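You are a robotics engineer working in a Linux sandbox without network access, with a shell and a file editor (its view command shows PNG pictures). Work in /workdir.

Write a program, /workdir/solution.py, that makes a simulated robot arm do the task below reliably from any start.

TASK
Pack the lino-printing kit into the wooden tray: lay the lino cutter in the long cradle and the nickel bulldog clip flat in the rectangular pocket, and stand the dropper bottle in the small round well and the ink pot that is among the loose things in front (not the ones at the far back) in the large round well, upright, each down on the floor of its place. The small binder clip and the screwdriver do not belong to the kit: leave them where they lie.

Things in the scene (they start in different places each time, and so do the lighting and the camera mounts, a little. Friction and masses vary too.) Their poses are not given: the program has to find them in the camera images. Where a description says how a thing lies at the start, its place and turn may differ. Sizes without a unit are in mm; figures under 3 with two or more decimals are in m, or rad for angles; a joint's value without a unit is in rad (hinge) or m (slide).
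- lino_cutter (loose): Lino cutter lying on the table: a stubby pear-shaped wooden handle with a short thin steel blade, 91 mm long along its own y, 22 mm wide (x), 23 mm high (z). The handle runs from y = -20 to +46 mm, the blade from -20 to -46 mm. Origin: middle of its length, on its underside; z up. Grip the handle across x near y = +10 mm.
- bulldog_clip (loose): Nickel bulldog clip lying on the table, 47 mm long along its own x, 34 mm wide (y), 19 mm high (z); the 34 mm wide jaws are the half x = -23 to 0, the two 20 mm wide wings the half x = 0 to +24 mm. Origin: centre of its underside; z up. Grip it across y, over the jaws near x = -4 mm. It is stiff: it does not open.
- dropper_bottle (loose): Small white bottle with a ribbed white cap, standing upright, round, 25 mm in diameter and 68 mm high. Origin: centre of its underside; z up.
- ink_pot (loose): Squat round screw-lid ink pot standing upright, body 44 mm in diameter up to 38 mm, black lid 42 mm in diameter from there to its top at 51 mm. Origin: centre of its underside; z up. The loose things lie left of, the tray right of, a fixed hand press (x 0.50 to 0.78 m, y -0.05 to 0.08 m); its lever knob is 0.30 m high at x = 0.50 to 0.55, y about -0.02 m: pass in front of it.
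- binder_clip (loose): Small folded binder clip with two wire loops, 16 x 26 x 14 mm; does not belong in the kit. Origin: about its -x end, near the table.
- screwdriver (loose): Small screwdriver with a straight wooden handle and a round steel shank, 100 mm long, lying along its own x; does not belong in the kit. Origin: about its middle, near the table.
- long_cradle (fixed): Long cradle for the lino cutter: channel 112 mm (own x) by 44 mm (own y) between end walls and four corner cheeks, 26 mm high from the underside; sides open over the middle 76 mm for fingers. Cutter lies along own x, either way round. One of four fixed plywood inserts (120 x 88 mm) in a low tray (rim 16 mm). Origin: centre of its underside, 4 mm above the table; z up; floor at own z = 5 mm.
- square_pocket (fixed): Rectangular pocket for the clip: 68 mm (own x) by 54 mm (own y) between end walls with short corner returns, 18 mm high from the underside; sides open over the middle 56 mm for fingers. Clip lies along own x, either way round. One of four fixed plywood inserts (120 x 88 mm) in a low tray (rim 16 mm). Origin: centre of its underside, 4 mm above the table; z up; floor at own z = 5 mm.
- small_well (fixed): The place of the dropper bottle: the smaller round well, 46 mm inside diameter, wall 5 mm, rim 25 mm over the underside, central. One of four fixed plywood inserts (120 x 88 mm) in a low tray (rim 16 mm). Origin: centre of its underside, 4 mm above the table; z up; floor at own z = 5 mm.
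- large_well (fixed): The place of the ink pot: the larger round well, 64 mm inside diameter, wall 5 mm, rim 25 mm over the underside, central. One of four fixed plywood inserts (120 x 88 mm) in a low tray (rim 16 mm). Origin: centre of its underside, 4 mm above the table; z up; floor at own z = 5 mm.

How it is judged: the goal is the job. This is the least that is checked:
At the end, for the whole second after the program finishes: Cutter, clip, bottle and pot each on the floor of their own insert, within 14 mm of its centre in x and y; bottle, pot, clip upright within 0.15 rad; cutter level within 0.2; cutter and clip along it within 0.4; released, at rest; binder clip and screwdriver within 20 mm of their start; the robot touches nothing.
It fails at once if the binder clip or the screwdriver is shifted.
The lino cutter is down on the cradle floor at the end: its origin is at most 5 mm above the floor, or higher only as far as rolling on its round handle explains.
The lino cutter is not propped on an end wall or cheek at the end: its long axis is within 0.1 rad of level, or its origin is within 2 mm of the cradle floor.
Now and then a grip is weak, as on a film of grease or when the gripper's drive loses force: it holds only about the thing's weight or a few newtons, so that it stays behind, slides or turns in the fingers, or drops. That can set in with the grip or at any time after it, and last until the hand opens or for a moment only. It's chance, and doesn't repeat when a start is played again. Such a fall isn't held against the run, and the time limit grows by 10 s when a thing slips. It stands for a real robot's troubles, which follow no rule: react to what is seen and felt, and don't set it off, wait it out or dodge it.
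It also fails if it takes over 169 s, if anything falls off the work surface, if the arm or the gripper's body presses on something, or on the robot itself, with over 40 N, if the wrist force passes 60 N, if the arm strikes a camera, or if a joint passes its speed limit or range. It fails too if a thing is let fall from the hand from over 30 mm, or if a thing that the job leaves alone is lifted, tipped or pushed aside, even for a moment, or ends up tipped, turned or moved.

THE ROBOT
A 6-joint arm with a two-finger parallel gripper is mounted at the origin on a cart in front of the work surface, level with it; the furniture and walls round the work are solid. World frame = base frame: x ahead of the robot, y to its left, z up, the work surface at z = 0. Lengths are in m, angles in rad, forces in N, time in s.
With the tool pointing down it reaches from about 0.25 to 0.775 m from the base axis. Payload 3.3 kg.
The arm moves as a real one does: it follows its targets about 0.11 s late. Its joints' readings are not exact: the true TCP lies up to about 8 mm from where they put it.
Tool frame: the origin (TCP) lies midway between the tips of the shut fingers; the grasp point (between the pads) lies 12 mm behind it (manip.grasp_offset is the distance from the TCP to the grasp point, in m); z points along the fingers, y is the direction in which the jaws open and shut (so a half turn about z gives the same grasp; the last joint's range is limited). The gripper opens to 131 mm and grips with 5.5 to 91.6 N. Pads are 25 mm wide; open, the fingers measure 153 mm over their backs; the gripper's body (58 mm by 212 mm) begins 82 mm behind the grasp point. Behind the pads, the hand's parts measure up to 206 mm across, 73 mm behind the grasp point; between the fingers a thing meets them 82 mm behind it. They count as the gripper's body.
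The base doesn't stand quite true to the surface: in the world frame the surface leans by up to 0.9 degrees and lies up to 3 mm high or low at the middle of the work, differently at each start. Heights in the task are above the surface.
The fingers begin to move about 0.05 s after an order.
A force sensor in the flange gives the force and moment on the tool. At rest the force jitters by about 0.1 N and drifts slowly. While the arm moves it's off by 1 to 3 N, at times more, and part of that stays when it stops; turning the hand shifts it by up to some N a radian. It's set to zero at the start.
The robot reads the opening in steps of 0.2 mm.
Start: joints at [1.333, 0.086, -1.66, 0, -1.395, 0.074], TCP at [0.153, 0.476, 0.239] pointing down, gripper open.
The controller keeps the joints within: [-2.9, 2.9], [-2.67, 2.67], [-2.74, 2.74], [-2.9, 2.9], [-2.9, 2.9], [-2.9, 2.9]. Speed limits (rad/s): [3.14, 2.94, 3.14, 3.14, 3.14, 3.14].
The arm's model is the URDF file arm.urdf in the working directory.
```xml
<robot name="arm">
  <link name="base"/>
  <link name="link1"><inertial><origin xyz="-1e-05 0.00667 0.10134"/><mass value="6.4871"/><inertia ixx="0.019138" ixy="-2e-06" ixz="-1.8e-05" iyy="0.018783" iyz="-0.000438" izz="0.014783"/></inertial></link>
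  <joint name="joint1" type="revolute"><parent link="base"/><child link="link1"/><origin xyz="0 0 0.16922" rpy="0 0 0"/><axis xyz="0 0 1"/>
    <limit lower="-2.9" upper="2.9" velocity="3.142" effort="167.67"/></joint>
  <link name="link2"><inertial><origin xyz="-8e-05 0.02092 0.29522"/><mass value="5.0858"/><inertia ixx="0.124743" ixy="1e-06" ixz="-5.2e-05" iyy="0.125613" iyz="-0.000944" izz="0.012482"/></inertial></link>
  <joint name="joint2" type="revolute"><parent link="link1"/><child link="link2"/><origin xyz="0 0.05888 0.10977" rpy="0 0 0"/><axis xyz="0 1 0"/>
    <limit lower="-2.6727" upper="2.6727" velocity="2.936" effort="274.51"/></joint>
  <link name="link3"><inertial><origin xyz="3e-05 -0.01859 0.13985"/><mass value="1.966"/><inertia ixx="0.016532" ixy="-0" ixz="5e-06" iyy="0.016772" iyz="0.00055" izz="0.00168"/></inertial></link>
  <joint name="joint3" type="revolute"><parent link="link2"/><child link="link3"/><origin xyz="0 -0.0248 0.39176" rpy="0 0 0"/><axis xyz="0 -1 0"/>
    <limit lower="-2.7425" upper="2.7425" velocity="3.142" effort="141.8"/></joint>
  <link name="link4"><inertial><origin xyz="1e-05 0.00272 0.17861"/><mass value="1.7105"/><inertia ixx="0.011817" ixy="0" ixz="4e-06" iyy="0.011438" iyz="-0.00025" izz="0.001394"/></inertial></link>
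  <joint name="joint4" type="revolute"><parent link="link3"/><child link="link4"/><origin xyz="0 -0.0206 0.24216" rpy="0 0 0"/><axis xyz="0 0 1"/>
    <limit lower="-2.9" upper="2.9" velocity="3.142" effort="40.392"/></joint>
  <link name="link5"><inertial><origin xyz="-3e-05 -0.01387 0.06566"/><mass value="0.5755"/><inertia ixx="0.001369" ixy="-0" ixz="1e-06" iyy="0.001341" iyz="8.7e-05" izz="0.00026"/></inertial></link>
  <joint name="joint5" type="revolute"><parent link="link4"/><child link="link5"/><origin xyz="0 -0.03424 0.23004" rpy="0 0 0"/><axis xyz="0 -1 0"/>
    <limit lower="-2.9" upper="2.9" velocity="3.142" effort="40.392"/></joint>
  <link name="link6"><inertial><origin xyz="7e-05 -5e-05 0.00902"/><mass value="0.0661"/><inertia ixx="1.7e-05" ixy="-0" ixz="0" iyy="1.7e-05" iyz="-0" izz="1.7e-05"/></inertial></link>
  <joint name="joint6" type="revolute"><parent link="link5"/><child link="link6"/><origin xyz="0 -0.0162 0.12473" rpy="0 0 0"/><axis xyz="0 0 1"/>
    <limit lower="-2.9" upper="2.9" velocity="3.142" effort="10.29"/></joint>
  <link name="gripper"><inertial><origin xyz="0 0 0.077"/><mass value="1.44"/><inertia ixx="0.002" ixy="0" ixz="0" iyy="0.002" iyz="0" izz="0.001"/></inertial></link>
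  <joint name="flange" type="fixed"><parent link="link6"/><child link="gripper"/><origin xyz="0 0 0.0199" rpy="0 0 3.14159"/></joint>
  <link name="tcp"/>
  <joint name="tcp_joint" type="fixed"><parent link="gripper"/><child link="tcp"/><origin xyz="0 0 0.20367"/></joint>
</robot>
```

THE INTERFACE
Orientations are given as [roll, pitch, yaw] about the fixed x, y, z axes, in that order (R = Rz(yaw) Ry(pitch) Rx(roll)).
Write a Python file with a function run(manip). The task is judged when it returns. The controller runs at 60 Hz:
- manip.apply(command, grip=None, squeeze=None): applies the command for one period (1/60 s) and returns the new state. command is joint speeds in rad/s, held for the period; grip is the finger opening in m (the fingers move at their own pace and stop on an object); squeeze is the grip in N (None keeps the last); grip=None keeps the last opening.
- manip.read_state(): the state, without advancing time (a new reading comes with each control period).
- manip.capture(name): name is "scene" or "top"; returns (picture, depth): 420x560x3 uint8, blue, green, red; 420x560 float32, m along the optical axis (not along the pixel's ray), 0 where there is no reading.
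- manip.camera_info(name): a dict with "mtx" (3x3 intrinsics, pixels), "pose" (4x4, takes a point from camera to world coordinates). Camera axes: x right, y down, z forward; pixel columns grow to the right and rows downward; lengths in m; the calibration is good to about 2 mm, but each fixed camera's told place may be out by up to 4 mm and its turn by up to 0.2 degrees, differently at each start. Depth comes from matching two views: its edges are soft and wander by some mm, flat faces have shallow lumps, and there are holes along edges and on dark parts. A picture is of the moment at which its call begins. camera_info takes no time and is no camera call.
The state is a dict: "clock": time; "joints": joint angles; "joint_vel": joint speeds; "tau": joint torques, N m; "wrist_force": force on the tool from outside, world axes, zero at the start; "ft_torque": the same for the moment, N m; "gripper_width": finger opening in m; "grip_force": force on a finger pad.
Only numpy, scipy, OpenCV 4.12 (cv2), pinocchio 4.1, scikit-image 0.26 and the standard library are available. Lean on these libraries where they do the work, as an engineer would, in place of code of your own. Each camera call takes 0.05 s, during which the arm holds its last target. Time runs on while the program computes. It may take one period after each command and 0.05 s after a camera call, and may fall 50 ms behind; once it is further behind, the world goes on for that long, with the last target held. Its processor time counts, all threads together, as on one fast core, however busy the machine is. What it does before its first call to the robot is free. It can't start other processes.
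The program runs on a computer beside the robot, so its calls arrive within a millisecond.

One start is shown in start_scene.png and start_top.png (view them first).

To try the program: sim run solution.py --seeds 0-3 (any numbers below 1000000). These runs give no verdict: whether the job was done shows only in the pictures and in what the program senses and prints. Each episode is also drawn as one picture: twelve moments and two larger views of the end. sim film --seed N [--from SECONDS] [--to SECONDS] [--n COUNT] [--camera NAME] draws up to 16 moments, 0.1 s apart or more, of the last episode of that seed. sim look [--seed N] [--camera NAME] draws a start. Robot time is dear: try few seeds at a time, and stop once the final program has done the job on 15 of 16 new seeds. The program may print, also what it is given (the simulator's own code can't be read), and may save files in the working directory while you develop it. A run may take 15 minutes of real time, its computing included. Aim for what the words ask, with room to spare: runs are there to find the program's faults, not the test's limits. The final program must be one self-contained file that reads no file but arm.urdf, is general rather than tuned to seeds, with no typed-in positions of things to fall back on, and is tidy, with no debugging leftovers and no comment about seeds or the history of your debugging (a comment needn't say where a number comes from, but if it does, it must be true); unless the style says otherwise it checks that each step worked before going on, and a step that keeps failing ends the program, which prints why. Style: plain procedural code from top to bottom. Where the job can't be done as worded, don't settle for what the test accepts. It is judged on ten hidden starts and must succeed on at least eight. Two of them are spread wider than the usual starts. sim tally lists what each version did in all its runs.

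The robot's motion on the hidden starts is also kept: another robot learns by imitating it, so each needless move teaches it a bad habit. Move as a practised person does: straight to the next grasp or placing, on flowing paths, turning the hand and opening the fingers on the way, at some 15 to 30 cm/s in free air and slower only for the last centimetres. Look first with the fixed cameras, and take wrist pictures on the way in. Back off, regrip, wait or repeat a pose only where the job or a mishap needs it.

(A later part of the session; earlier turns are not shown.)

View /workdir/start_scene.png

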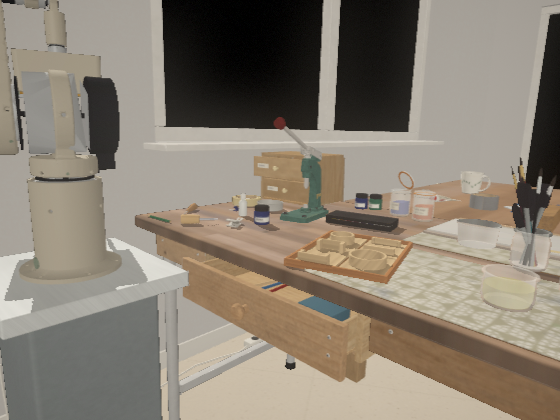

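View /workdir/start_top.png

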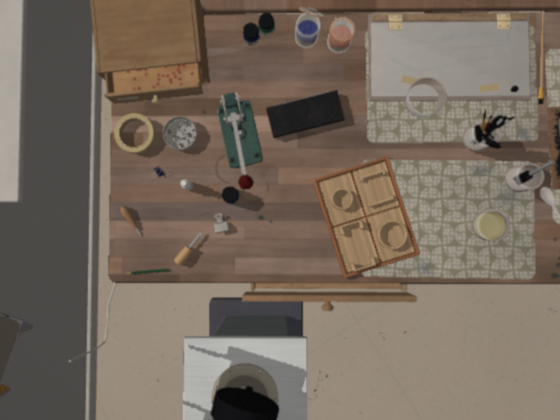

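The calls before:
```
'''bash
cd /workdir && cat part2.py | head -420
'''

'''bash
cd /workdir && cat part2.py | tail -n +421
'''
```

```text

# ---------------------------------------------------------------- finding things again

def settle_fit(view, background, thing, pose):
    """Fit place, height, heading and tilt of a thing that may be leaning on something: (misfit, pose)."""
    eye, middle = view.camera.pose[:3, 3], thing.points.mean(0)
    centre, half = moved(pose, middle), 36
    x, y = np.mgrid[-half:half + 1, -half:half + 1] * 2 * MM
    patch = centre + np.dstack([x, y, 0 * x])
    seen, under, colour = (sample(image, view.camera, patch)
                           for image in (view.height, background, view.colours[thing.colour]))
    seen, under = np.clip(seen, 0, 0.1), np.clip(under, 0, 0.1)
    points = thing.points[::2] - middle

    def posed(u):
        turn = frame(centre + u[:3] * 4 * MM, u[3] * 0.2)
        turn[:3, :3] = turn[:3, :3] @ pose[:3, :3] @ frame([0, 0, 0], pitch=u[4] * 0.2)[:3, :3]
        return turn

    def misfit(u):
        body = moved(posed(u), points)
        flat = eye + (body - eye) * ((centre[2] - eye[2]) / (body[:, 2:] - eye[2]))
        shape = top_down(np.clip(flat - centre, -0.07, 0.07), body[:, 2], 2 * MM, half)
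        shape = cv2.morphologyEx(shape, cv2.MORPH_CLOSE, np.ones((3, 3)))
        added = cv2.GaussianBlur(np.maximum(shape - under, 0), (0, 0), 1.3)
        covers = cv2.GaussianBlur(np.float32(shape > under), (0, 0), 0.8)
        depth_error = (added ** 2 - 2 * added * (seen - under)).sum() / ((seen - under).clip(0) ** 2).sum()
        return 1 + depth_error + 0.3 * (covers * (0.35 - colour)).sum() / covers.sum().clip(100) \
            + (max(-body[:, 2].min(), 0) / 0.015) ** 2

    fit = optimize.minimize(misfit, np.zeros(5), method="Nelder-Mead",
                            options={"initial_simplex": np.eye(6, 5, -1), "maxfev": 160})
    return fit.fun, posed(fit.x) @ frame(-middle)


def pose_by_lid(view, pose):
    """The pot's pose with its tilt taken from the plane of its lid."""
    lid = moved(pose, POT_HEIGHT * UP)
    points = view.cloud[np.linalg.norm(view.cloud - lid, axis=2) < 0.015] - lid
    if len(points) < 30:
        return pose
    slope_x, slope_y, _ = np.linalg.lstsq(np.c_[points[:, :2], np.ones(len(points))], points[:, 2], rcond=None)[0]
    return frame(lid, np.arctan2(-slope_y, -slope_x), np.arctan(np.hypot(slope_x, slope_y))) @ frame(-POT_HEIGHT * UP)


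def is_in_place(job, name, pose):
    thing = THINGS[name]
    relative = np.linalg.inv(job.places[thing.place]) @ pose
    askew = 0 if thing.round else wrapped(np.arctan2(relative[1, 0], relative[0, 0]), np.pi)
    print(f"DBG check {name} off {(relative[:3, 3] * 1e3).round(1)} askew {askew:.2f} tilt {np.arccos(relative[2, 2].clip(-1,1)):.2f}")
    centred = (np.abs(relative[:3, 3]) < [0.011, 0.011, 0.006]).all()
    return centred and abs(askew) < 0.3 and relative[2, 2] > np.cos(LEVEL)


def find_placed(job, view, name):
    """The pose of a thing that was set down smoothly, if it is seen in its place."""
    thing = THINGS[name]
    region = np.linalg.norm(GRID - job.places[thing.place][:2, 3], axis=2) < 0.02
    misfit, pose = match_shape(view, view.height.clip(0) - job.background, thing, region, base=FLOOR)
    print(f"DBG misfit {misfit:.2f}", end=" ")
    if misfit > (0.19 if name == "pot" else 0.35):
        return None
    pose, _ = match_colour(view, thing, pose)
    return pose if is_in_place(job, name, pose) else None


def find_stray(job, view, name):
    """The pose of a thing that has slipped or has not ended in its place; None if it is not to be seen."""
    thing = THINGS[name]
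    hidden = cv2.dilate(np.float32(view.height > 0.11), np.ones((9, 9)))
    region = (np.linalg.norm(GRID, axis=2) < 0.75) & (as_map(hidden, view.camera, 0.02) == 0)
    background = job.background
    for other, pose in job.poses.items():
        if other != name and pose is not None:
            elsewhere = away_from(view.cloud, pose, THINGS[other].points, 0.009)
            background = np.where(elsewhere, background, view.height.clip(0))
    relief = view.height.clip(0) - background
    fits = [match_shape(view, relief, thing, region)]
    if thing.round:
        on_side = frame([-thing.points[:, 2].max() / 2, 0, thing.width / 2], pitch=np.pi / 2)
        misfit, pose = match_shape(view, relief, thing, region, on_side)
        fits.append((0.6 * misfit, pose))              # the depth follows a curved top less well than a flat one
    fits.sort(key=lambda fit: fit[0])
    misfit, pose = fits[0]
    print("DBG stray", name, [round(float(f[0]), 2) for f in fits])
    if misfit > 0.9:
        return None
    if misfit < 0.25 and not over_tray(job.tray, pose[:3, 3], 0.015):
        pose, _ = match_colour(view, thing, pose)
    else:
        starts = [frame(FLOOR * UP * over_tray(job.tray, start[:3, 3])) @ start
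                  for misfit, start in fits if misfit < 1.2]
        if thing.round:
            middle = thing.points.mean(0)
            starts += [frame(moved(starts[0], middle), yaw, 0.6) @ frame(-middle) for yaw in np.arange(4) * np.pi / 2]
        misfit, pose = min((settle_fit(view, background, thing, start) for start in starts), key=lambda fit: fit[0])
        print("DBG settle", round(misfit, 2))
        if misfit > 0.7:
            return None
        if name == "pot" and pose[2, 2] > 0.7:
            pose = pose_by_lid(view, pose)
        if pose[2, 2] > np.cos(LEVEL):
            x, y, z = pose[:3, 3]
            floor = FLOOR * over_tray(job.tray, pose[:3, 3])
            level = frame([x, y, floor if z < floor + 0.009 else z], np.arctan2(pose[1, 0], pose[0, 0]))
            pose, _ = match_colour(view, thing, level)
    if name == "pot" and pose[2, 2] < 0.4:
        # On its side the pot has the same shape either way round, but its body is bluer than its lid.
        patch = np.dstack([*np.mgrid[-2:3, -2:3] * MM, np.full((5, 5), 0.02)])
        lid, base = (sample(view.colours["warm"], view.camera, moved(pose, z * UP) + patch).mean()
                     for z in (0.045, 0.005))
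        if lid < base:
            pose = pose @ frame(POT_HEIGHT * UP, pitch=np.pi)
    return pose


# ---------------------------------------------------------------- planning
# A hand pose is (x, y, z, yaw, pitch) of the TCP: the hand points down, pitched about the jaws' axis.

def hand_frame(pose):
    return frame(pose[:3], pose[3], pose[4], np.pi)


def line(start, end):
    return np.linspace(start, end, int(np.linalg.norm((end - start)[:3]) / 0.002) + 4)


def raised(pose, height):
    return pose + [0, 0, height, 0, 0]


def joints_for(job, pose, start, rounds=3):
    """Joint angles for a hand pose, by Newton steps from the given ones."""
    goal = job.table @ frame(-job.offset) @ hand_frame(pose)
    joints = start.copy()
    for _ in range(rounds):
        jacobian = pin.computeFrameJacobian(ARM, ARM_DATA, joints, TCP, pin.LOCAL_WORLD_ALIGNED)
        now = pin.updateFramePlacement(ARM, ARM_DATA, TCP)
        error = np.r_[goal[:3, 3] - now.translation, pin.log3(goal[:3, :3] @ now.rotation.T)]
        joints += np.clip(np.linalg.solve(jacobian.T @ jacobian + 1e-5 * np.eye(6), jacobian.T @ error), -0.4, 0.4)
    return joints


def read_hand(job, joints):
    """The hand's frame as the joints put it."""
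    pin.forwardKinematics(ARM, ARM_DATA, joints)
    return np.linalg.inv(job.table) @ pin.updateFramePlacement(ARM, ARM_DATA, TCP).homogeneous


def twist(pose):
    """About where the last joint stands in a hand pose."""
    return np.arctan2(pose[1], pose[0]) + 0.08 - pose[3]


def strain(start, end):
    """A cost for turning the hand between two poses and for ending with it pointing outwards, the wrist stretched."""
    outwards = hand_frame(end)[:2, 2] @ end[:2] / np.hypot(*end[:2])
    return 0.3 * abs(twist(end) - twist(start)) + 0.1 * abs(twist(end)) + 3 * max(outwards, 0) ** 2


def reachable(job, pose):
    """Whether the arm takes the pose well within its joints' ranges and with the wrist clear of its base."""
    if abs(twist(pose)) > 2.6:
        return False
    if abs(pose[4]) < 0.05:
        return 0.25 < np.hypot(*pose[:2]) < 0.76
    wrist = moved(hand_frame(pose), WRIST)
    joints = np.array([np.arctan2(pose[1], pose[0]), 0.3, -1.8, 0, -1.05, twist(pose)])
    for share in np.linspace(0, 1, 6):
        joints = joints_for(job, pose * [1, 1, 1, 1, share], joints)
    in_range = (np.abs(joints) < [2.6, 2.4, 2.55, 2.6, 2.4, 2.7]).all() and joints[4] < -0.25
    arrives = np.linalg.norm(read_hand(job, joints)[:3, 3] + job.offset - pose[:3]) < 0.002
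    return in_range and arrives and np.hypot(*wrist[:2]) > 0.27


def fixed_obstacles(view, tray, places, poses):
    """Points on all that stands out of the table, but for the kit."""
    height = cv2.GaussianBlur(view.height, (0, 0), 0.8)
    x, y, _ = np.moveaxis(view.cloud, 2, 0)
    keep = (x > 0.27) & (x < 0.80) & (np.abs(y) < 0.7) & (height < 0.5)
    keep &= ~over_tray(tray, view.cloud, 0.012)
    for name, thing in THINGS.items():
        keep &= away_from(view.cloud, poses[name], thing.points, 0.016 if thing.round else 0.009)
    soft_edge = cv2.dilate(view.height, np.ones((7, 7))) - view.height > 0.028
    points = view.cloud[keep & (height > 0.005) & ~soft_edge]
    undersides = points[points[:, 2] > 0.12] - 0.02 * UP
    # The depth hardly shows the blue binder clip, and its wire loops not at all.
    blue = np.uint8(keep & (view.colours["warm"] < -0.75) & (np.abs(height) < 0.02))
    binder_clip = view.cloud[cv2.dilate(blue, cv2.getStructuringElement(cv2.MORPH_ELLIPSE, (7, 7))) > 0] * [1, 1, 0]
    # The tray's thin walls are known better from their sizes than from the depth.
    x, y = np.mgrid[-131:132:2, -99:100:2].reshape(2, -1) * MM
    rim = np.c_[x, y, np.full(len(x), 0.016)][(np.abs(np.c_[x, y]) > TRAY_RIM - 0.003).any(1)]
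    walls = [moved(tray, rim)]
    for name, place in places.items():
        tops = np.c_[x, y, insert_walls(name, x, y)]
        walls.append(moved(place, tops[tops[:, 2] > 0]))
    return thinned(np.vstack([points, undersides, binder_clip + 0.014 * UP, *walls,
                              moved(poses["screwdriver"], SCREWDRIVER.points)]))


def thinned(points):
    """Fewer points: the highest of each small cell, with larger cells for tall things."""
    points = points[np.argsort(-points[:, 2])]
    size = np.where(points[:, 2:] > 0.08, [0.012, 0.012, 0.02], [0.006, 0.006, 1])
    return np.float32(points[np.unique(np.floor(points / size) @ [1e6, 1e3, 1], return_index=True)[1]])


def obstacles_for(job, name):
    """The fixed obstacles and the kit's other things."""
    others = [moved(pose, THINGS[other].points[::3]) for other, pose in job.poses.items()
              if other != name and pose is not None]
    return np.vstack([job.obstacles] + [thinned(points) for points in others])


def link_frames(poses):
    """Turns and origins of the forearm and of the tool in hand poses.

    The forearm's frame is at the wrist, elbow up, with z along the forearm and y along the fifth joint's axis.
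    """
    poses = np.array(poses)
    hands = Rotation.from_euler("xyz", np.c_[np.full(len(poses), np.pi), poses[:, 4], poses[:, 3]])
    wrists = poses[:, :3] + hands.apply(WRIST)
    out, up = np.hypot(wrists[:, 0], wrists[:, 1]), wrists[:, 2] - SHOULDER
    span = np.hypot(out, up)
    cosine = (FOREARM ** 2 + span ** 2 - UPPER_ARM ** 2) / (2 * FOREARM * span)
    slope = np.arctan2(up, out) - np.arccos(cosine.clip(-1, 1))
    angles = np.c_[np.arctan2(wrists[:, 1], wrists[:, 0]), np.pi / 2 - slope]
    x, y, _ = Rotation.from_euler("ZY", angles).apply(hands.apply(UP), inverse=True).T
    forearms = Rotation.from_euler("ZYZ", np.c_[angles, np.arctan2(y, x)])
    return (forearms.as_matrix(), wrists), (hands.as_matrix(), poses[:, :3])


def robot_boxes(opening, shut):
    """Low and high corners of forearm and wrist (forearm's frame), neck, body and the fingers' sweep (tool frame)."""
    inner, outer = shut / 2, opening / 2 + 0.011
    return [[(-0.043, 0.007, -0.40), (0.043, 0.093, -0.055)], [(-0.048, -0.037, -0.055), (0.048, 0.122, 0.045)],
            [(-0.032, -0.032, -0.348), (0.032, 0.032, -0.204)], [(-0.030, -0.107, -0.204), (0.030, 0.107, -0.084)],
            [(-PAD_HALF, inner, -0.084), (PAD_HALF, outer, 0)], [(-PAD_HALF, -outer, -0.084), (PAD_HALF, -inner, 0)]]


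def clearances(poses, boxes, obstacles):
    """How far the robot's boxes stay from the obstacles in each hand pose, as shares of ROOM and 1 at most."""
    forearm, tool = link_frames(poses)
    result = np.full((len(poses), len(boxes)), ROOM)
    for index, box in enumerate(np.array(boxes)):
        (turns, origins), half = forearm if index < 2 else tool, (box[1] - box[0]) / 2
        middles, extents = np.float32(turns @ box.mean(0) + origins), np.float32(np.abs(turns) @ half + ROOM)
        low, high = middles - extents, middles + extents
        points = obstacles[obstacles[:, 2] > low[:, 2].min()]
        points = points[(points[:, 0] > low[:, 0].min()) & (points[:, 0] < high[:, 0].max())]
        x, y, z = points.T
        rows, near = np.nonzero((z > low[:, 2:]) & (x > low[:, :1]) & (x < high[:, :1])
                                & (y > low[:, 1:2]) & (y < high[:, 1:2]))
        local = np.einsum("ni,nij->nj", points[near] - middles[rows], turns[rows])
        np.minimum.at(result[:, index], rows, np.linalg.norm((np.abs(local) - half).clip(0), axis=1))
    return result / ROOM


def crowding(poses, boxes, obstacles):
    """For each hand pose, a cost for how close the robot comes to things there and just above."""
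    room = clearances(poses + [raised(pose, 0.025) for pose in poses], boxes, obstacles)
    lacking = 1 - room.reshape(2, len(poses), -1).min(0)
    return lacking ** 2 @ [40, 40, 20, 20, 4, 4] + 8 * (lacking ** 12).sum(1)


def was_blocked(job, pose):
    """Whether the fingers have been stopped before on their way to much the same pose."""
    hand = hand_frame(pose)
    return any(np.allclose(hand[:3, 2:], tried[:3, 2:], atol=[0.1, 0.005]) for tried in job.blocked)


def plan_grasp(job, name, obstacles):
    """The hand poses and the opening for picking a thing up and setting it down, with least turning and crowding.

    The hand leans only to get under something, or to take a thing that is tilted or has toppled and right it.
    """
    thing, pose = THINGS[name], job.poses[name]
    place = job.places[thing.place]
    if thing.round:
        tilt, heading = np.arccos(pose[2, 2].clip(-1, 1)), np.arctan2(pose[1, 2], pose[0, 2])
    else:
        tilt, heading = -np.arcsin(pose[2, 0]), np.arctan2(pose[1, 0], pose[0, 0])
    tilt = tilt if abs(tilt) > LEVEL else 0.0
    any_yaw = thing.round and tilt == 0
    own = frame(pose[:3, 3], heading, tilt)
    support = moved(pose, thing.points)[:, 2].min().clip(0)
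    half_turns, small_turns = np.arange(-2, 3) * np.pi, np.arange(-24, 25) * np.pi / 12

    best = (np.inf, None)
    slants = [0] if any_yaw else [0, -0.25, 0.25, -0.4, 0.4, -0.55, 0.55] + [-0.8, -1.05, -1.3] * thing.round
    shifts = [0] if thing.round else [0, 0.007, -0.012]
    for shift, slant in product(shifts, slants):       # of the hand along the thing and against it
        pitch = tilt + slant
        awkward = 4 * abs(slant) + 4 * abs(pitch) + 300 * abs(shift)
        if awkward > best[0] or abs(pitch) > 0.9:
            continue
        tips = moved(own, np.array([thing.tips[0] + shift, 0, thing.tips[1] + PAD_HALF * abs(np.sin(slant))]))
        tips[2] -= 0.008 * abs(np.sin(slant) * np.sin(tilt))                        # past a toppled thing's axis
        tips[2] = max(tips[2], support + 0.003 + PAD_HALF * abs(np.sin(pitch)))     # the pads' corners stay clear
        own_tips = moved(np.linalg.inv(own), tips)

        picks = [np.r_[tips, heading + turn, pitch * np.cos(turn)] for turn in (small_turns if any_yaw else half_turns)]
        picks = [pick for pick in picks if reachable(job, pick) and (tilt or pick[4] * np.cos(pick[3]) <= 0)]
        if not picks:
            continue
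        gaps = np.array([0.013] if any_yaw else [0.013, 0.010, 0.007])
        costs = np.array([crowding(picks, robot_boxes(thing.width + 2 * gap, thing.width), obstacles)
                          + 150 * (0.013 - gap) for gap in gaps])
        costs += [strain(job.pose, pick) + 6 * was_blocked(job, pick) for pick in picks]

        for index in costs.min(0).argsort()[:3]:
            pick = picks[index]
            flipped = not any_yaw and np.cos(pick[3] - heading) < 0
            yaws = np.arctan2(place[1, 0], place[0, 0]) + (small_turns if thing.round else half_turns)
            goals = [frame(place[:3, 3], yaw + np.pi * flipped) for yaw in yaws]
            puts = [np.r_[moved(goal, own_tips), yaw, -slant if flipped else slant] for goal, yaw in zip(goals, yaws)]
            turning = np.array([strain(pick, put) for put in puts])
            order = list(islice((i for i in turning.argsort() if reachable(job, puts[i])), 8))
            if not order:
                continue
            totals = awkward + costs[:, index].min() + turning[order] \
                + 0.3 * crowding([puts[i] for i in order], robot_boxes(thing.width + RELEASE, thing.width), obstacles)
            if totals.min() < best[0]:
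                choice = order[totals.argmin()]
                best = (totals.min(), Record(pick=pick, put=puts[choice], own=own, goal=goals[choice],
                                             opening=thing.width + 2 * gaps[costs[:, index].argmin()]))
    if best[1] is None:
        raise RuntimeError(f"the {name} lies where the arm cannot take it")
    return best[1]


def curve(start, end, stems, rises, bulges):
    """Hand poses every 2 mm or so: straight up a stem, over in an arc, straight down a stem.

    A bulge draws its half of the arc in towards the base and out to the side, round the press.
    """
    halves = []
    rises = [stem + rise if stem else 0 for stem, rise in zip(stems, rises)]
    for near, far, stem, rise, bulge in zip((start[:3], end[:3]), (end[:3], start[:3]), stems, rises, bulges):
        over = near + [-0.25 * bulge, np.sign(near[1] - far[1]) * 1.4 * bulge ** 3, rise] if rise else near
        via = over + 0.32 * (1 - (bulge / 0.28) ** 3) * (far - near) - [0.65 * bulge, 0, 0]
        via[2] = 0.75 * over[2] + 0.25 * (far[2] + sum(rises) - rise)
        via[:2] *= max(1, 0.30 / np.hypot(*via[:2]))
        halves.append([near, near + 0.5 * stem * UP, near + 1.3 * stem * UP, over, via] if rise else [near, via])
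    knots = np.array(halves[0] + halves[1][::-1])
    points = BSpline(np.r_[0, 0, np.linspace(0, 1, len(knots) - 1), 1, 1], knots, 2)(np.linspace(0, 1, 400))
    along = np.r_[0, np.cumsum(np.linalg.norm(np.diff(points, axis=0), axis=1))]
    even = np.linspace(0, along[-1], int(along[-1] / 0.002) + 3)
    points = np.transpose([np.interp(even, along, column) for column in points.T])
    first = min(0.045 + 2 * bulges[0] ** 2, 0.3 * along[-1])
    last = max(along[-1] - 0.065 - 2 * bulges[1] ** 2, 0.65 * along[-1])
    turned = (1 - np.cos(np.pi * np.clip((even - first) / (last - first), 0, 1))) / 2
    return np.c_[points, start[3:] + turned[:, None] * (end[3:] - start[3:])]


def plan_path(job, end, opening, obstacles, load=None):
    """A short curve to a hand pose that keeps the robot clear, and its load (points in the tool frame)
    clear and back from the table's edge.
    """
    boxes = robot_boxes(opening, 0) + ([] if load is None else [[load.min(0), load.max(0)]])
    weights = np.array([3, 3, 2, 2, 1, 1, 1])[:len(boxes)]
    ends = np.array([job.pose, end])
    # No stem in free air, and a longer one where empty fingers pass down the sides of a tall thing.
    stems = [0 if z > 0.13 else 0.04 if load is None and z > 0.022 else 0.027 for z in ends[:, 2]]
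    safe_x = min(job.front_edge + 0.11, ends[:, 0].min())
    room_at_ends = clearances(ends, boxes, obstacles)

    def detour(shape):
        return abs(shape[0] - 0.04) + abs(shape[1] - 0.04) + 2.5 * (shape[2] ** 2 + shape[3] ** 2)

    @cache
    def cost(shape):
        poses = curve(job.pose, end, stems, shape[:2], shape[2:])[::9]
        aside = np.linalg.norm(poses[:, None, :2] - ends[:, :2], axis=2)
        needed = np.minimum(1, (room_at_ends + 0.5 * aside[..., None] / ROOM).min(1))
        lacking = weights * (needed - clearances(poses, boxes, obstacles)).clip(0) ** 2
        wrists = poses[:, :2] - WRIST[2] * np.sin(poses[:, 4:]) * np.c_[np.cos(poses[:, 3]), np.sin(poses[:, 3])]
        cramped = max(0.25 - np.linalg.norm(wrists, axis=1).min(), 0) / 0.05
        brink = 0 if load is None else np.mean(((safe_x - poses[:, 0]) / 0.1).clip(0) ** 2)
        return detour(shape) + lacking.max(0).sum() + 0.2 * lacking.sum() + cramped ** 2 + 3 * brink

    rises = sorted(product(*[(0.04, 0.015, 0.065, 0.10, 0.15) if stem else (0.04,) for stem in stems]),
                   key=lambda rise: detour(rise + (0, 0)))
    bulges = sorted(product((0.0, 0.05, 0.10, 0.16, 0.22, 0.28), repeat=2), key=np.linalg.norm)
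    shape = (0.065, 0.065) + bulges[0]
    for vary_rises in (False, True, False):
        for trial in [rise + shape[2:] for rise in rises] if vary_rises else [shape[:2] + bulge for bulge in bulges]:
            if detour(trial) < cost(shape) and cost(trial) < cost(shape):
                shape = trial
    print("DBG path", shape, round(cost(shape) - detour(shape), 2), cost.cache_info().currsize)
    return curve(job.pose, end, stems, shape[:2], shape[2:])


def timed(path, creep, creep_speed):
    """A path's poses for each control period, and the distance left; the last 'creep' of it is taken slowly."""
    steps = np.diff(path, axis=0)
    lengths = np.linalg.norm(steps[:, :3], axis=1).clip(1e-6)
    along = np.r_[0, np.cumsum(lengths)]
    left = along[-1] - along
    bend = np.linalg.norm(np.gradient(steps[:, :3] / lengths[:, None], axis=0), axis=1) / lengths
    turning = (np.abs(steps[:, 3]) + 2 * np.abs(steps[:, 4])) / lengths
    limit = np.minimum(np.sqrt(0.9 / bend.clip(1e-3)), 1.5 / turning.clip(1e-3))
    speed = np.minimum(np.r_[0, limit[1:].clip(max=SPEED), 0], creep_speed + 3.0 * (left - creep).clip(0))
    for order in (range(1, len(speed)), range(len(speed) - 2, -1, -1)):
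        for i in order:
            j = i - order.step
            speed[i] = min(speed[i], np.sqrt(speed[j] ** 2 + 2 * 0.7 * lengths[min(i, j)]))
    times = np.r_[0, np.cumsum(2 * lengths / (speed[1:] + speed[:-1]))]
    ticks = np.arange(DT, times[-1] + DT, DT)
    table = np.transpose([np.interp(ticks, times, column) for column in np.c_[path, left].T])
    return table[:, :5], table[:, 5]


# ---------------------------------------------------------------- moving

def step(job, pose=None, grip=None, squeeze=None):
    """One control period towards a hand pose, or more if a joint would have to go too fast."""
    if pose is not None:
        job.pose = pose
    change = joints_for(job, job.pose, job.joints, 2) - job.joints
```

```text
    job.joints = job.joints + change
    periods = 1 + int(np.abs(change).max() / (2.5 * DT))
    for _ in range(periods):
        job.state = job.manip.apply(change / (periods * DT), grip=grip, squeeze=squeeze)


def actual_position(job):
    return read_hand(job, job.state["joints"])[:3, 3] + job.offset


def offset_near(job, position):
    """The hand's offset expected at a position, from where it has been measured."""
    if not job.sightings:
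        return job.offset
    positions, offsets = np.swapaxes(job.sightings, 0, 1)
    return np.average(offsets, 0, 1 / (((positions - position) ** 2).sum(1) + 0.04 ** 2) ** 2)


def sight_hand(job):
    """Take a picture of the hand to learn how far it is from where its joints put it."""
    hand = read_hand(job, job.manip.read_state()["joints"])
    expected = offset_near(job, hand[:3, 3])
    offset = hand_offset(*job.manip.capture("top"), job.camera, frame(expected) @ hand)
    print("DBG sight", hand[:3, 3].round(3), (expected * 1e3).round(1), offset if offset is None else (offset * 1e3).round(1))
    if offset is not None and np.linalg.norm(offset) < (0.010 if job.sightings else 0.018):
        job.sightings.append((hand[:3, 3], expected + offset))


def follow(job, path, creep=0.0, creep_speed=SPEED, held=None, opening=None, touch=2.0):
    """Run along a path and say how it ended: 'done', 'touched' (from below), 'knocked', 'slipped' or 'weak'.

    The last 'creep' of the path is taken slowly, feeling for a push of 'touch' N from below; on the way in
    the hand is sighted if it has not been near there. 'held' is the width of what is in the hand: a grip that
    goes weak counts only while that can still be put straight back. 'opening' is taken once the hand is clear.
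    """
    end = path[-1, :3]
    look = creep > 0 and all(np.linalg.norm(position - end) > 0.10 for position, _ in job.sightings)
    wanted = offset_near(job, end)
    poses, lefts = timed(path, creep, creep_speed)
    forces = [job.manip.read_state()["wrist_force"]] * 4
    for pose, left in zip(poses, lefts):
        if look and left < 0.08:
            sight_hand(job)
            look, wanted = False, offset_near(job, end)
        gone = lefts[0] - left
        clear = gone > min(0.06, lefts[0] / 2)
        if clear:
            job.offset = job.offset + np.clip(0.12 * (wanted - job.offset), -0.0006, 0.0006)
        step(job, pose, grip=opening if clear else None)
        if held is not None and job.state["gripper_width"] < held - 0.005:
            step(job, raised(job.pose, max(actual_position(job)[2] - job.pose[2], 0)))
            return "slipped"
        if held is not None and gone < 0.015 and job.state["grip_force"] < WEAK_GRIP:
            return "weak"
        forces = forces[-24:] + [job.state["wrist_force"]]
        now, lately = np.mean(forces[-2:], 0), np.median(forces[:-3], 0)
        if gone > 0.04:
            job.free_force = lately
        push = now - lately
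        knock = min(np.linalg.norm(push), np.linalg.norm(now - job.free_force)) > 15
        threshold = touch if left < creep else touch + 3 if creep > 0 and left < creep + 0.03 else np.inf
        if knock or push[2] > threshold:
            print("DBG push", push.round(1), round(left, 4))
            step(job, np.r_[actual_position(job) + 0.0005 * np.sign(push[2]) * UP, job.pose[3:]])
            for _ in range(12):
                if np.linalg.norm(job.state["wrist_force"] - lately) > 25:
                    step(job)
            return "touched" if push[2] > touch else "knocked"
    return "done"


def come_to_rest(job, within=0.0015):
    for _ in range(24):
        if np.linalg.norm(actual_position(job) - job.pose[:3]) < within:
            break
        step(job)


def open_fingers(job, opening):
    for _ in range(30):
        step(job, grip=opening, squeeze=LIGHT_SQUEEZE)
        if job.state["gripper_width"] > opening - 0.005:
            break


def shut_fingers(job, squeeze=SQUEEZE):
    """Shut the fingers until they stand still, and return their opening."""
    widths = []
    for _ in range(60):
        step(job, grip=0.0, squeeze=squeeze)
        widths.append(job.state["gripper_width"])
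        gripping = job.state["grip_force"] > 0.8 * squeeze
        if len(widths) > (2 if gripping else 8) and np.ptp(widths[-3:]) < 0.0005:
            break
    return widths[-1]


def look_down(job, count):
    return make_view(*averaged([job.manip.capture("top") for _ in range(count)]), job.camera)


def wait_until_still(job):
    """Let a dropped thing finish rolling."""
    before = job.manip.capture("top")[0]
    for _ in range(25):
        for _ in range(12):
            step(job)
        now = job.manip.capture("top")[0]
        if (cv2.absdiff(now, before).max(2) > 22).sum() < 12:
            break
        before = now


# ---------------------------------------------------------------- the job

def check_placed(job, view):
    """Confirm the things that were set down; one that is not in its place has no known pose any more."""
    for name in job.unchecked:
        job.poses[name] = find_placed(job, view, name)
        if job.poses[name] is None:
            print(f"the {name} is not seen in its place")
        else:
            job.packed.add(name)
    job.unchecked = []


def hides_tray(job):
    return job.pose[1] < job.tray[1, 3] + 0.27 or abs(job.pose[4]) > 0.3


def carrying_path(job, name, grasp, obstacles, sag=0.0):
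    """The path to the thing's place and a little beyond; the thing may hang lower than it was gripped by 'sag'."""
    thing, beyond = THINGS[name], raised(grasp.put, -0.003)
    if np.abs(job.pose - grasp.put)[[0, 1, 3, 4]].max() < 0.006 and job.pose[2] > grasp.put[2] + 0.002:
        return line(job.pose, beyond)
    load = moved(np.linalg.inv(hand_frame(grasp.put)) @ grasp.goal, thing.points)
    load = np.vstack([load, load - sag * hand_frame(grasp.put)[2, :3]])
    path = plan_path(job, raised(grasp.put, sag), thing.width, obstacles, load)
    return np.vstack([path[:-1], line(path[-1], beyond)])


def pick_up(job, name, grasp, obstacles):
    """Take hold of a thing. Returns the path that carries it to its place, or None if it is not in the hand."""
    thing = THINGS[name]
    among_walls = over_tray(job.tray, grasp.pick[:3], 0.04)
    path = plan_path(job, grasp.pick, grasp.opening, obstacles)
    if follow(job, path, 0.028 if among_walls else 0.006, 0.03, opening=grasp.opening, touch=3.0) != "done":
        short = np.linalg.norm(job.pose[:3] - grasp.pick[:3])
        for _ in range(10):
            step(job, raised(job.pose, 0.0001))
        if short > (0.013 if thing.round else 0.007):
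            print(f"the fingers were stopped on their way to the {name}")
            job.blocked.append(hand_frame(grasp.pick))
            return None
    come_to_rest(job, 0.002)

    width = thing.width
    if among_walls:
        # A finger may shut against a wall: shut lightly, and rise until it is over the wall.
        width = shut_fingers(job, LIGHT_SQUEEZE)
        while width > thing.width + 0.002 and job.pose[2] < grasp.pick[2] + (0.02 if thing.round else 0.009):
            step(job, raised(job.pose, 0.012 * DT))
            width = job.state["gripper_width"]
        width = shut_fingers(job, LIGHT_SQUEEZE)
    if width < thing.width + 0.007:
        grasp.pick = job.pose
        grasp.put[:3] = moved(grasp.goal @ np.linalg.inv(grasp.own), grasp.pick[:3])
        # The pictures and the planning take place while the fingers shut.
        step(job, grip=0.0, squeeze=SQUEEZE)
        sight_hand(job)
        if job.unchecked and not hides_tray(job):
            check_placed(job, look_down(job, 2))
        path = carrying_path(job, name, grasp, obstacles)
        width = shut_fingers(job)
    print(f"DBG grip {name} t={job.state['clock']:.1f} w={width*1e3:.1f} f={job.state['grip_force']:.1f}")
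    if abs(width - thing.width) > 0.007:
        print(f"the fingers shut to {width / MM:.0f} mm, which is not the {name}'s width")
        open_fingers(job, grasp.opening)
        return None
    return path


def carry(job, name, grasp, path, obstacles):
    """Carry the thing to its place and lower it until it touches. Returns whether it is still in the hand."""
    thing, sag = THINGS[name], 0.0
    for _ in range(ATTEMPTS):
        outcome = follow(job, path, 0.009 + sag, 0.02 + 0.3 * sag, held=job.state["gripper_width"])
        aside, above = np.linalg.norm(job.pose[:2] - grasp.put[:2]), job.pose[2] - grasp.put[2]
        print(f"DBG carry {name} t={job.state['clock']:.1f} {outcome} aside={aside*1e3:.1f} above={above*1e3:.1f} w={job.state['gripper_width']*1e3:.1f} f={job.state['grip_force']:.1f}")
        if outcome in ("done", "touched") and aside < 0.012 and above < 0.065:
            return True
        if outcome == "weak" and np.linalg.norm(path[0, :3] - grasp.pick[:3]) < 0.002:
            print(f"the grip on the {name} is weak: taking hold again")
            follow(job, line(job.pose, grasp.pick))
            come_to_rest(job)
            open_fingers(job, thing.width + RELEASE)
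        come_to_rest(job, 0.004)
        if shut_fingers(job) < 0.004:
            print(f"the {name} slipped out of the hand")
            return False
        if outcome != "weak":
            print(f"the {name} has slid in the fingers or met something")
            sag = 0.04 if thing.round else 0.02
        path = carrying_path(job, name, grasp, obstacles, sag)
    raise RuntimeError(f"the {name} cannot be carried to its place")


def let_go(job, name, grasp):
    """Open the fingers. Returns whether the thing came down at the height of its floor."""
    thing = THINGS[name]
    if not thing.round and job.pose[2] > grasp.put[2] + 0.004:
        # A flat thing that touches early has turned in the fingers; held lightly, it lies down as it is lowered.
        for _ in range(8):
            step(job, squeeze=LIGHT_SQUEEZE)
        follow(job, line(job.pose, raised(grasp.put, 0.001)), 0.05, 0.025, touch=8.0)
    step(job, grip=thing.width + RELEASE)
    sight_hand(job)
    open_fingers(job, thing.width + RELEASE)
    return job.pose[2] < grasp.put[2] + 0.008


def stand_aside(job, side):
    """Swing the hand to the left (1) or right (-1), out of the top camera's way."""
    bearing = np.clip(np.arctan2(job.pose[1], job.pose[0]) + side * 0.62, -1.0, 0.9)
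    if side > 0:
        bearing = max(bearing, np.arcsin(np.clip((job.tray[1, 3] + 0.29) / 0.35, -1, 1)))
    end = np.r_[0.35 * np.cos(bearing), 0.35 * np.sin(bearing), 0.135, 0, 0]
    end[3] = twist(end) - np.clip(twist(job.pose), -2, 2)
    if follow(job, plan_path(job, end, 0.06, obstacles_for(job, None))) != "done":
        raise RuntimeError("the hand met something on its way aside")
    come_to_rest(job, 0.01)


def take_stock(job):
    """Get out of the camera's way, check all that is in the tray and find what is astray."""
    astray = any(pose is None for pose in job.poses.values())
    first = -1 if astray and job.pose[1] > -0.1 else 1
    for side in (first, -first, -first, first):
        stand_aside(job, side)
        if astray:
            wait_until_still(job)
        view = look_down(job, 4)
        if not hides_tray(job):
            job.unchecked, job.packed = job.unchecked + sorted(job.packed), set()
            check_placed(job, view)
        for name in THINGS:
            if job.poses[name] is None:
                job.poses[name] = pose = find_stray(job, view, name)
                print("DBG found", name, None if pose is None else (pose[:3, 3].round(3), pose[:3, 2].round(2), pose[:3, 0].round(2)))
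                if pose is not None and is_in_place(job, name, pose):
                    job.packed.add(name)
        astray = [name for name in THINGS if job.poses[name] is None]
        if not astray:
            return
    raise RuntimeError(f"the {astray[0]} is nowhere to be seen")


def survey(manip):
    """The first look: table, tray, things and obstacles."""
    picture, depth = averaged([manip.capture("top") for _ in range(5)])
    camera = Record(**manip.camera_info("top"))
    table = fit_table(point_cloud(depth, camera))
    camera.pose = np.linalg.inv(table) @ camera.pose
    view = make_view(picture, depth, camera)
    tray, places = find_tray(view)
    poses = find_kit(view, tray)
    background = view.height.clip(0)
    for name in THINGS:
        background[~away_from(view.cloud, poses[name], THINGS[name].points, 0.016) & (background < 0.08)] = 0
    x, y, z = view.cloud.reshape(-1, 3).T
    front_edge = np.percentile(x[(np.abs(z) < 0.005) & (np.abs(y) < 0.3) & (x > 0.2)], 1)
    state = manip.read_state()
    job = Record(manip=manip, camera=camera, table=table, tray=tray, places=places, background=background,
                 front_edge=front_edge, obstacles=fixed_obstacles(view, tray, places, poses),
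                 poses={name: poses[name] for name in THINGS},
                 packed=set(), unchecked=[], blocked=[], sightings=[], offset=np.zeros(3),
                 state=state, free_force=state["wrist_force"], joints=np.array(state["joints"]))
    hand = read_hand(job, job.joints)
    job.pose = np.r_[hand[:3, 3], np.arctan2(hand[1, 0], hand[0, 0]), 0]
    return job


def pack(manip):
    job = survey(manip)
    attempts = dict.fromkeys(THINGS, 0)
    while len(job.packed) < len(THINGS):
        waiting = [name for name in THINGS if name not in job.packed and name not in job.unchecked]
        if not waiting or any(job.poses[name] is None for name in waiting):
            take_stock(job)
            continue
        name = waiting[0]
        attempts[name] += 1
        if attempts[name] > ATTEMPTS:
            raise RuntimeError(f"the {name} is not in its place after {ATTEMPTS} attempts")
        obstacles = obstacles_for(job, name)
        grasp = plan_grasp(job, name, obstacles)
        print(f"DBG plan {name} t={manip.read_state()['clock']:.1f}", grasp.pick.round(3), grasp.put.round(3), grasp.opening)
        path = pick_up(job, name, grasp, obstacles)
        if path is not None and carry(job, name, grasp, path, obstacles) and let_go(job, name, grasp):
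            job.poses[name] = grasp.goal
            job.unchecked.append(name)
        else:
            job.poses[name] = None


def run(manip):
    try:
        pack(manip)
        print("the kit is packed")
    except RuntimeError as reason:
        print(f"stopped: {reason}")
```

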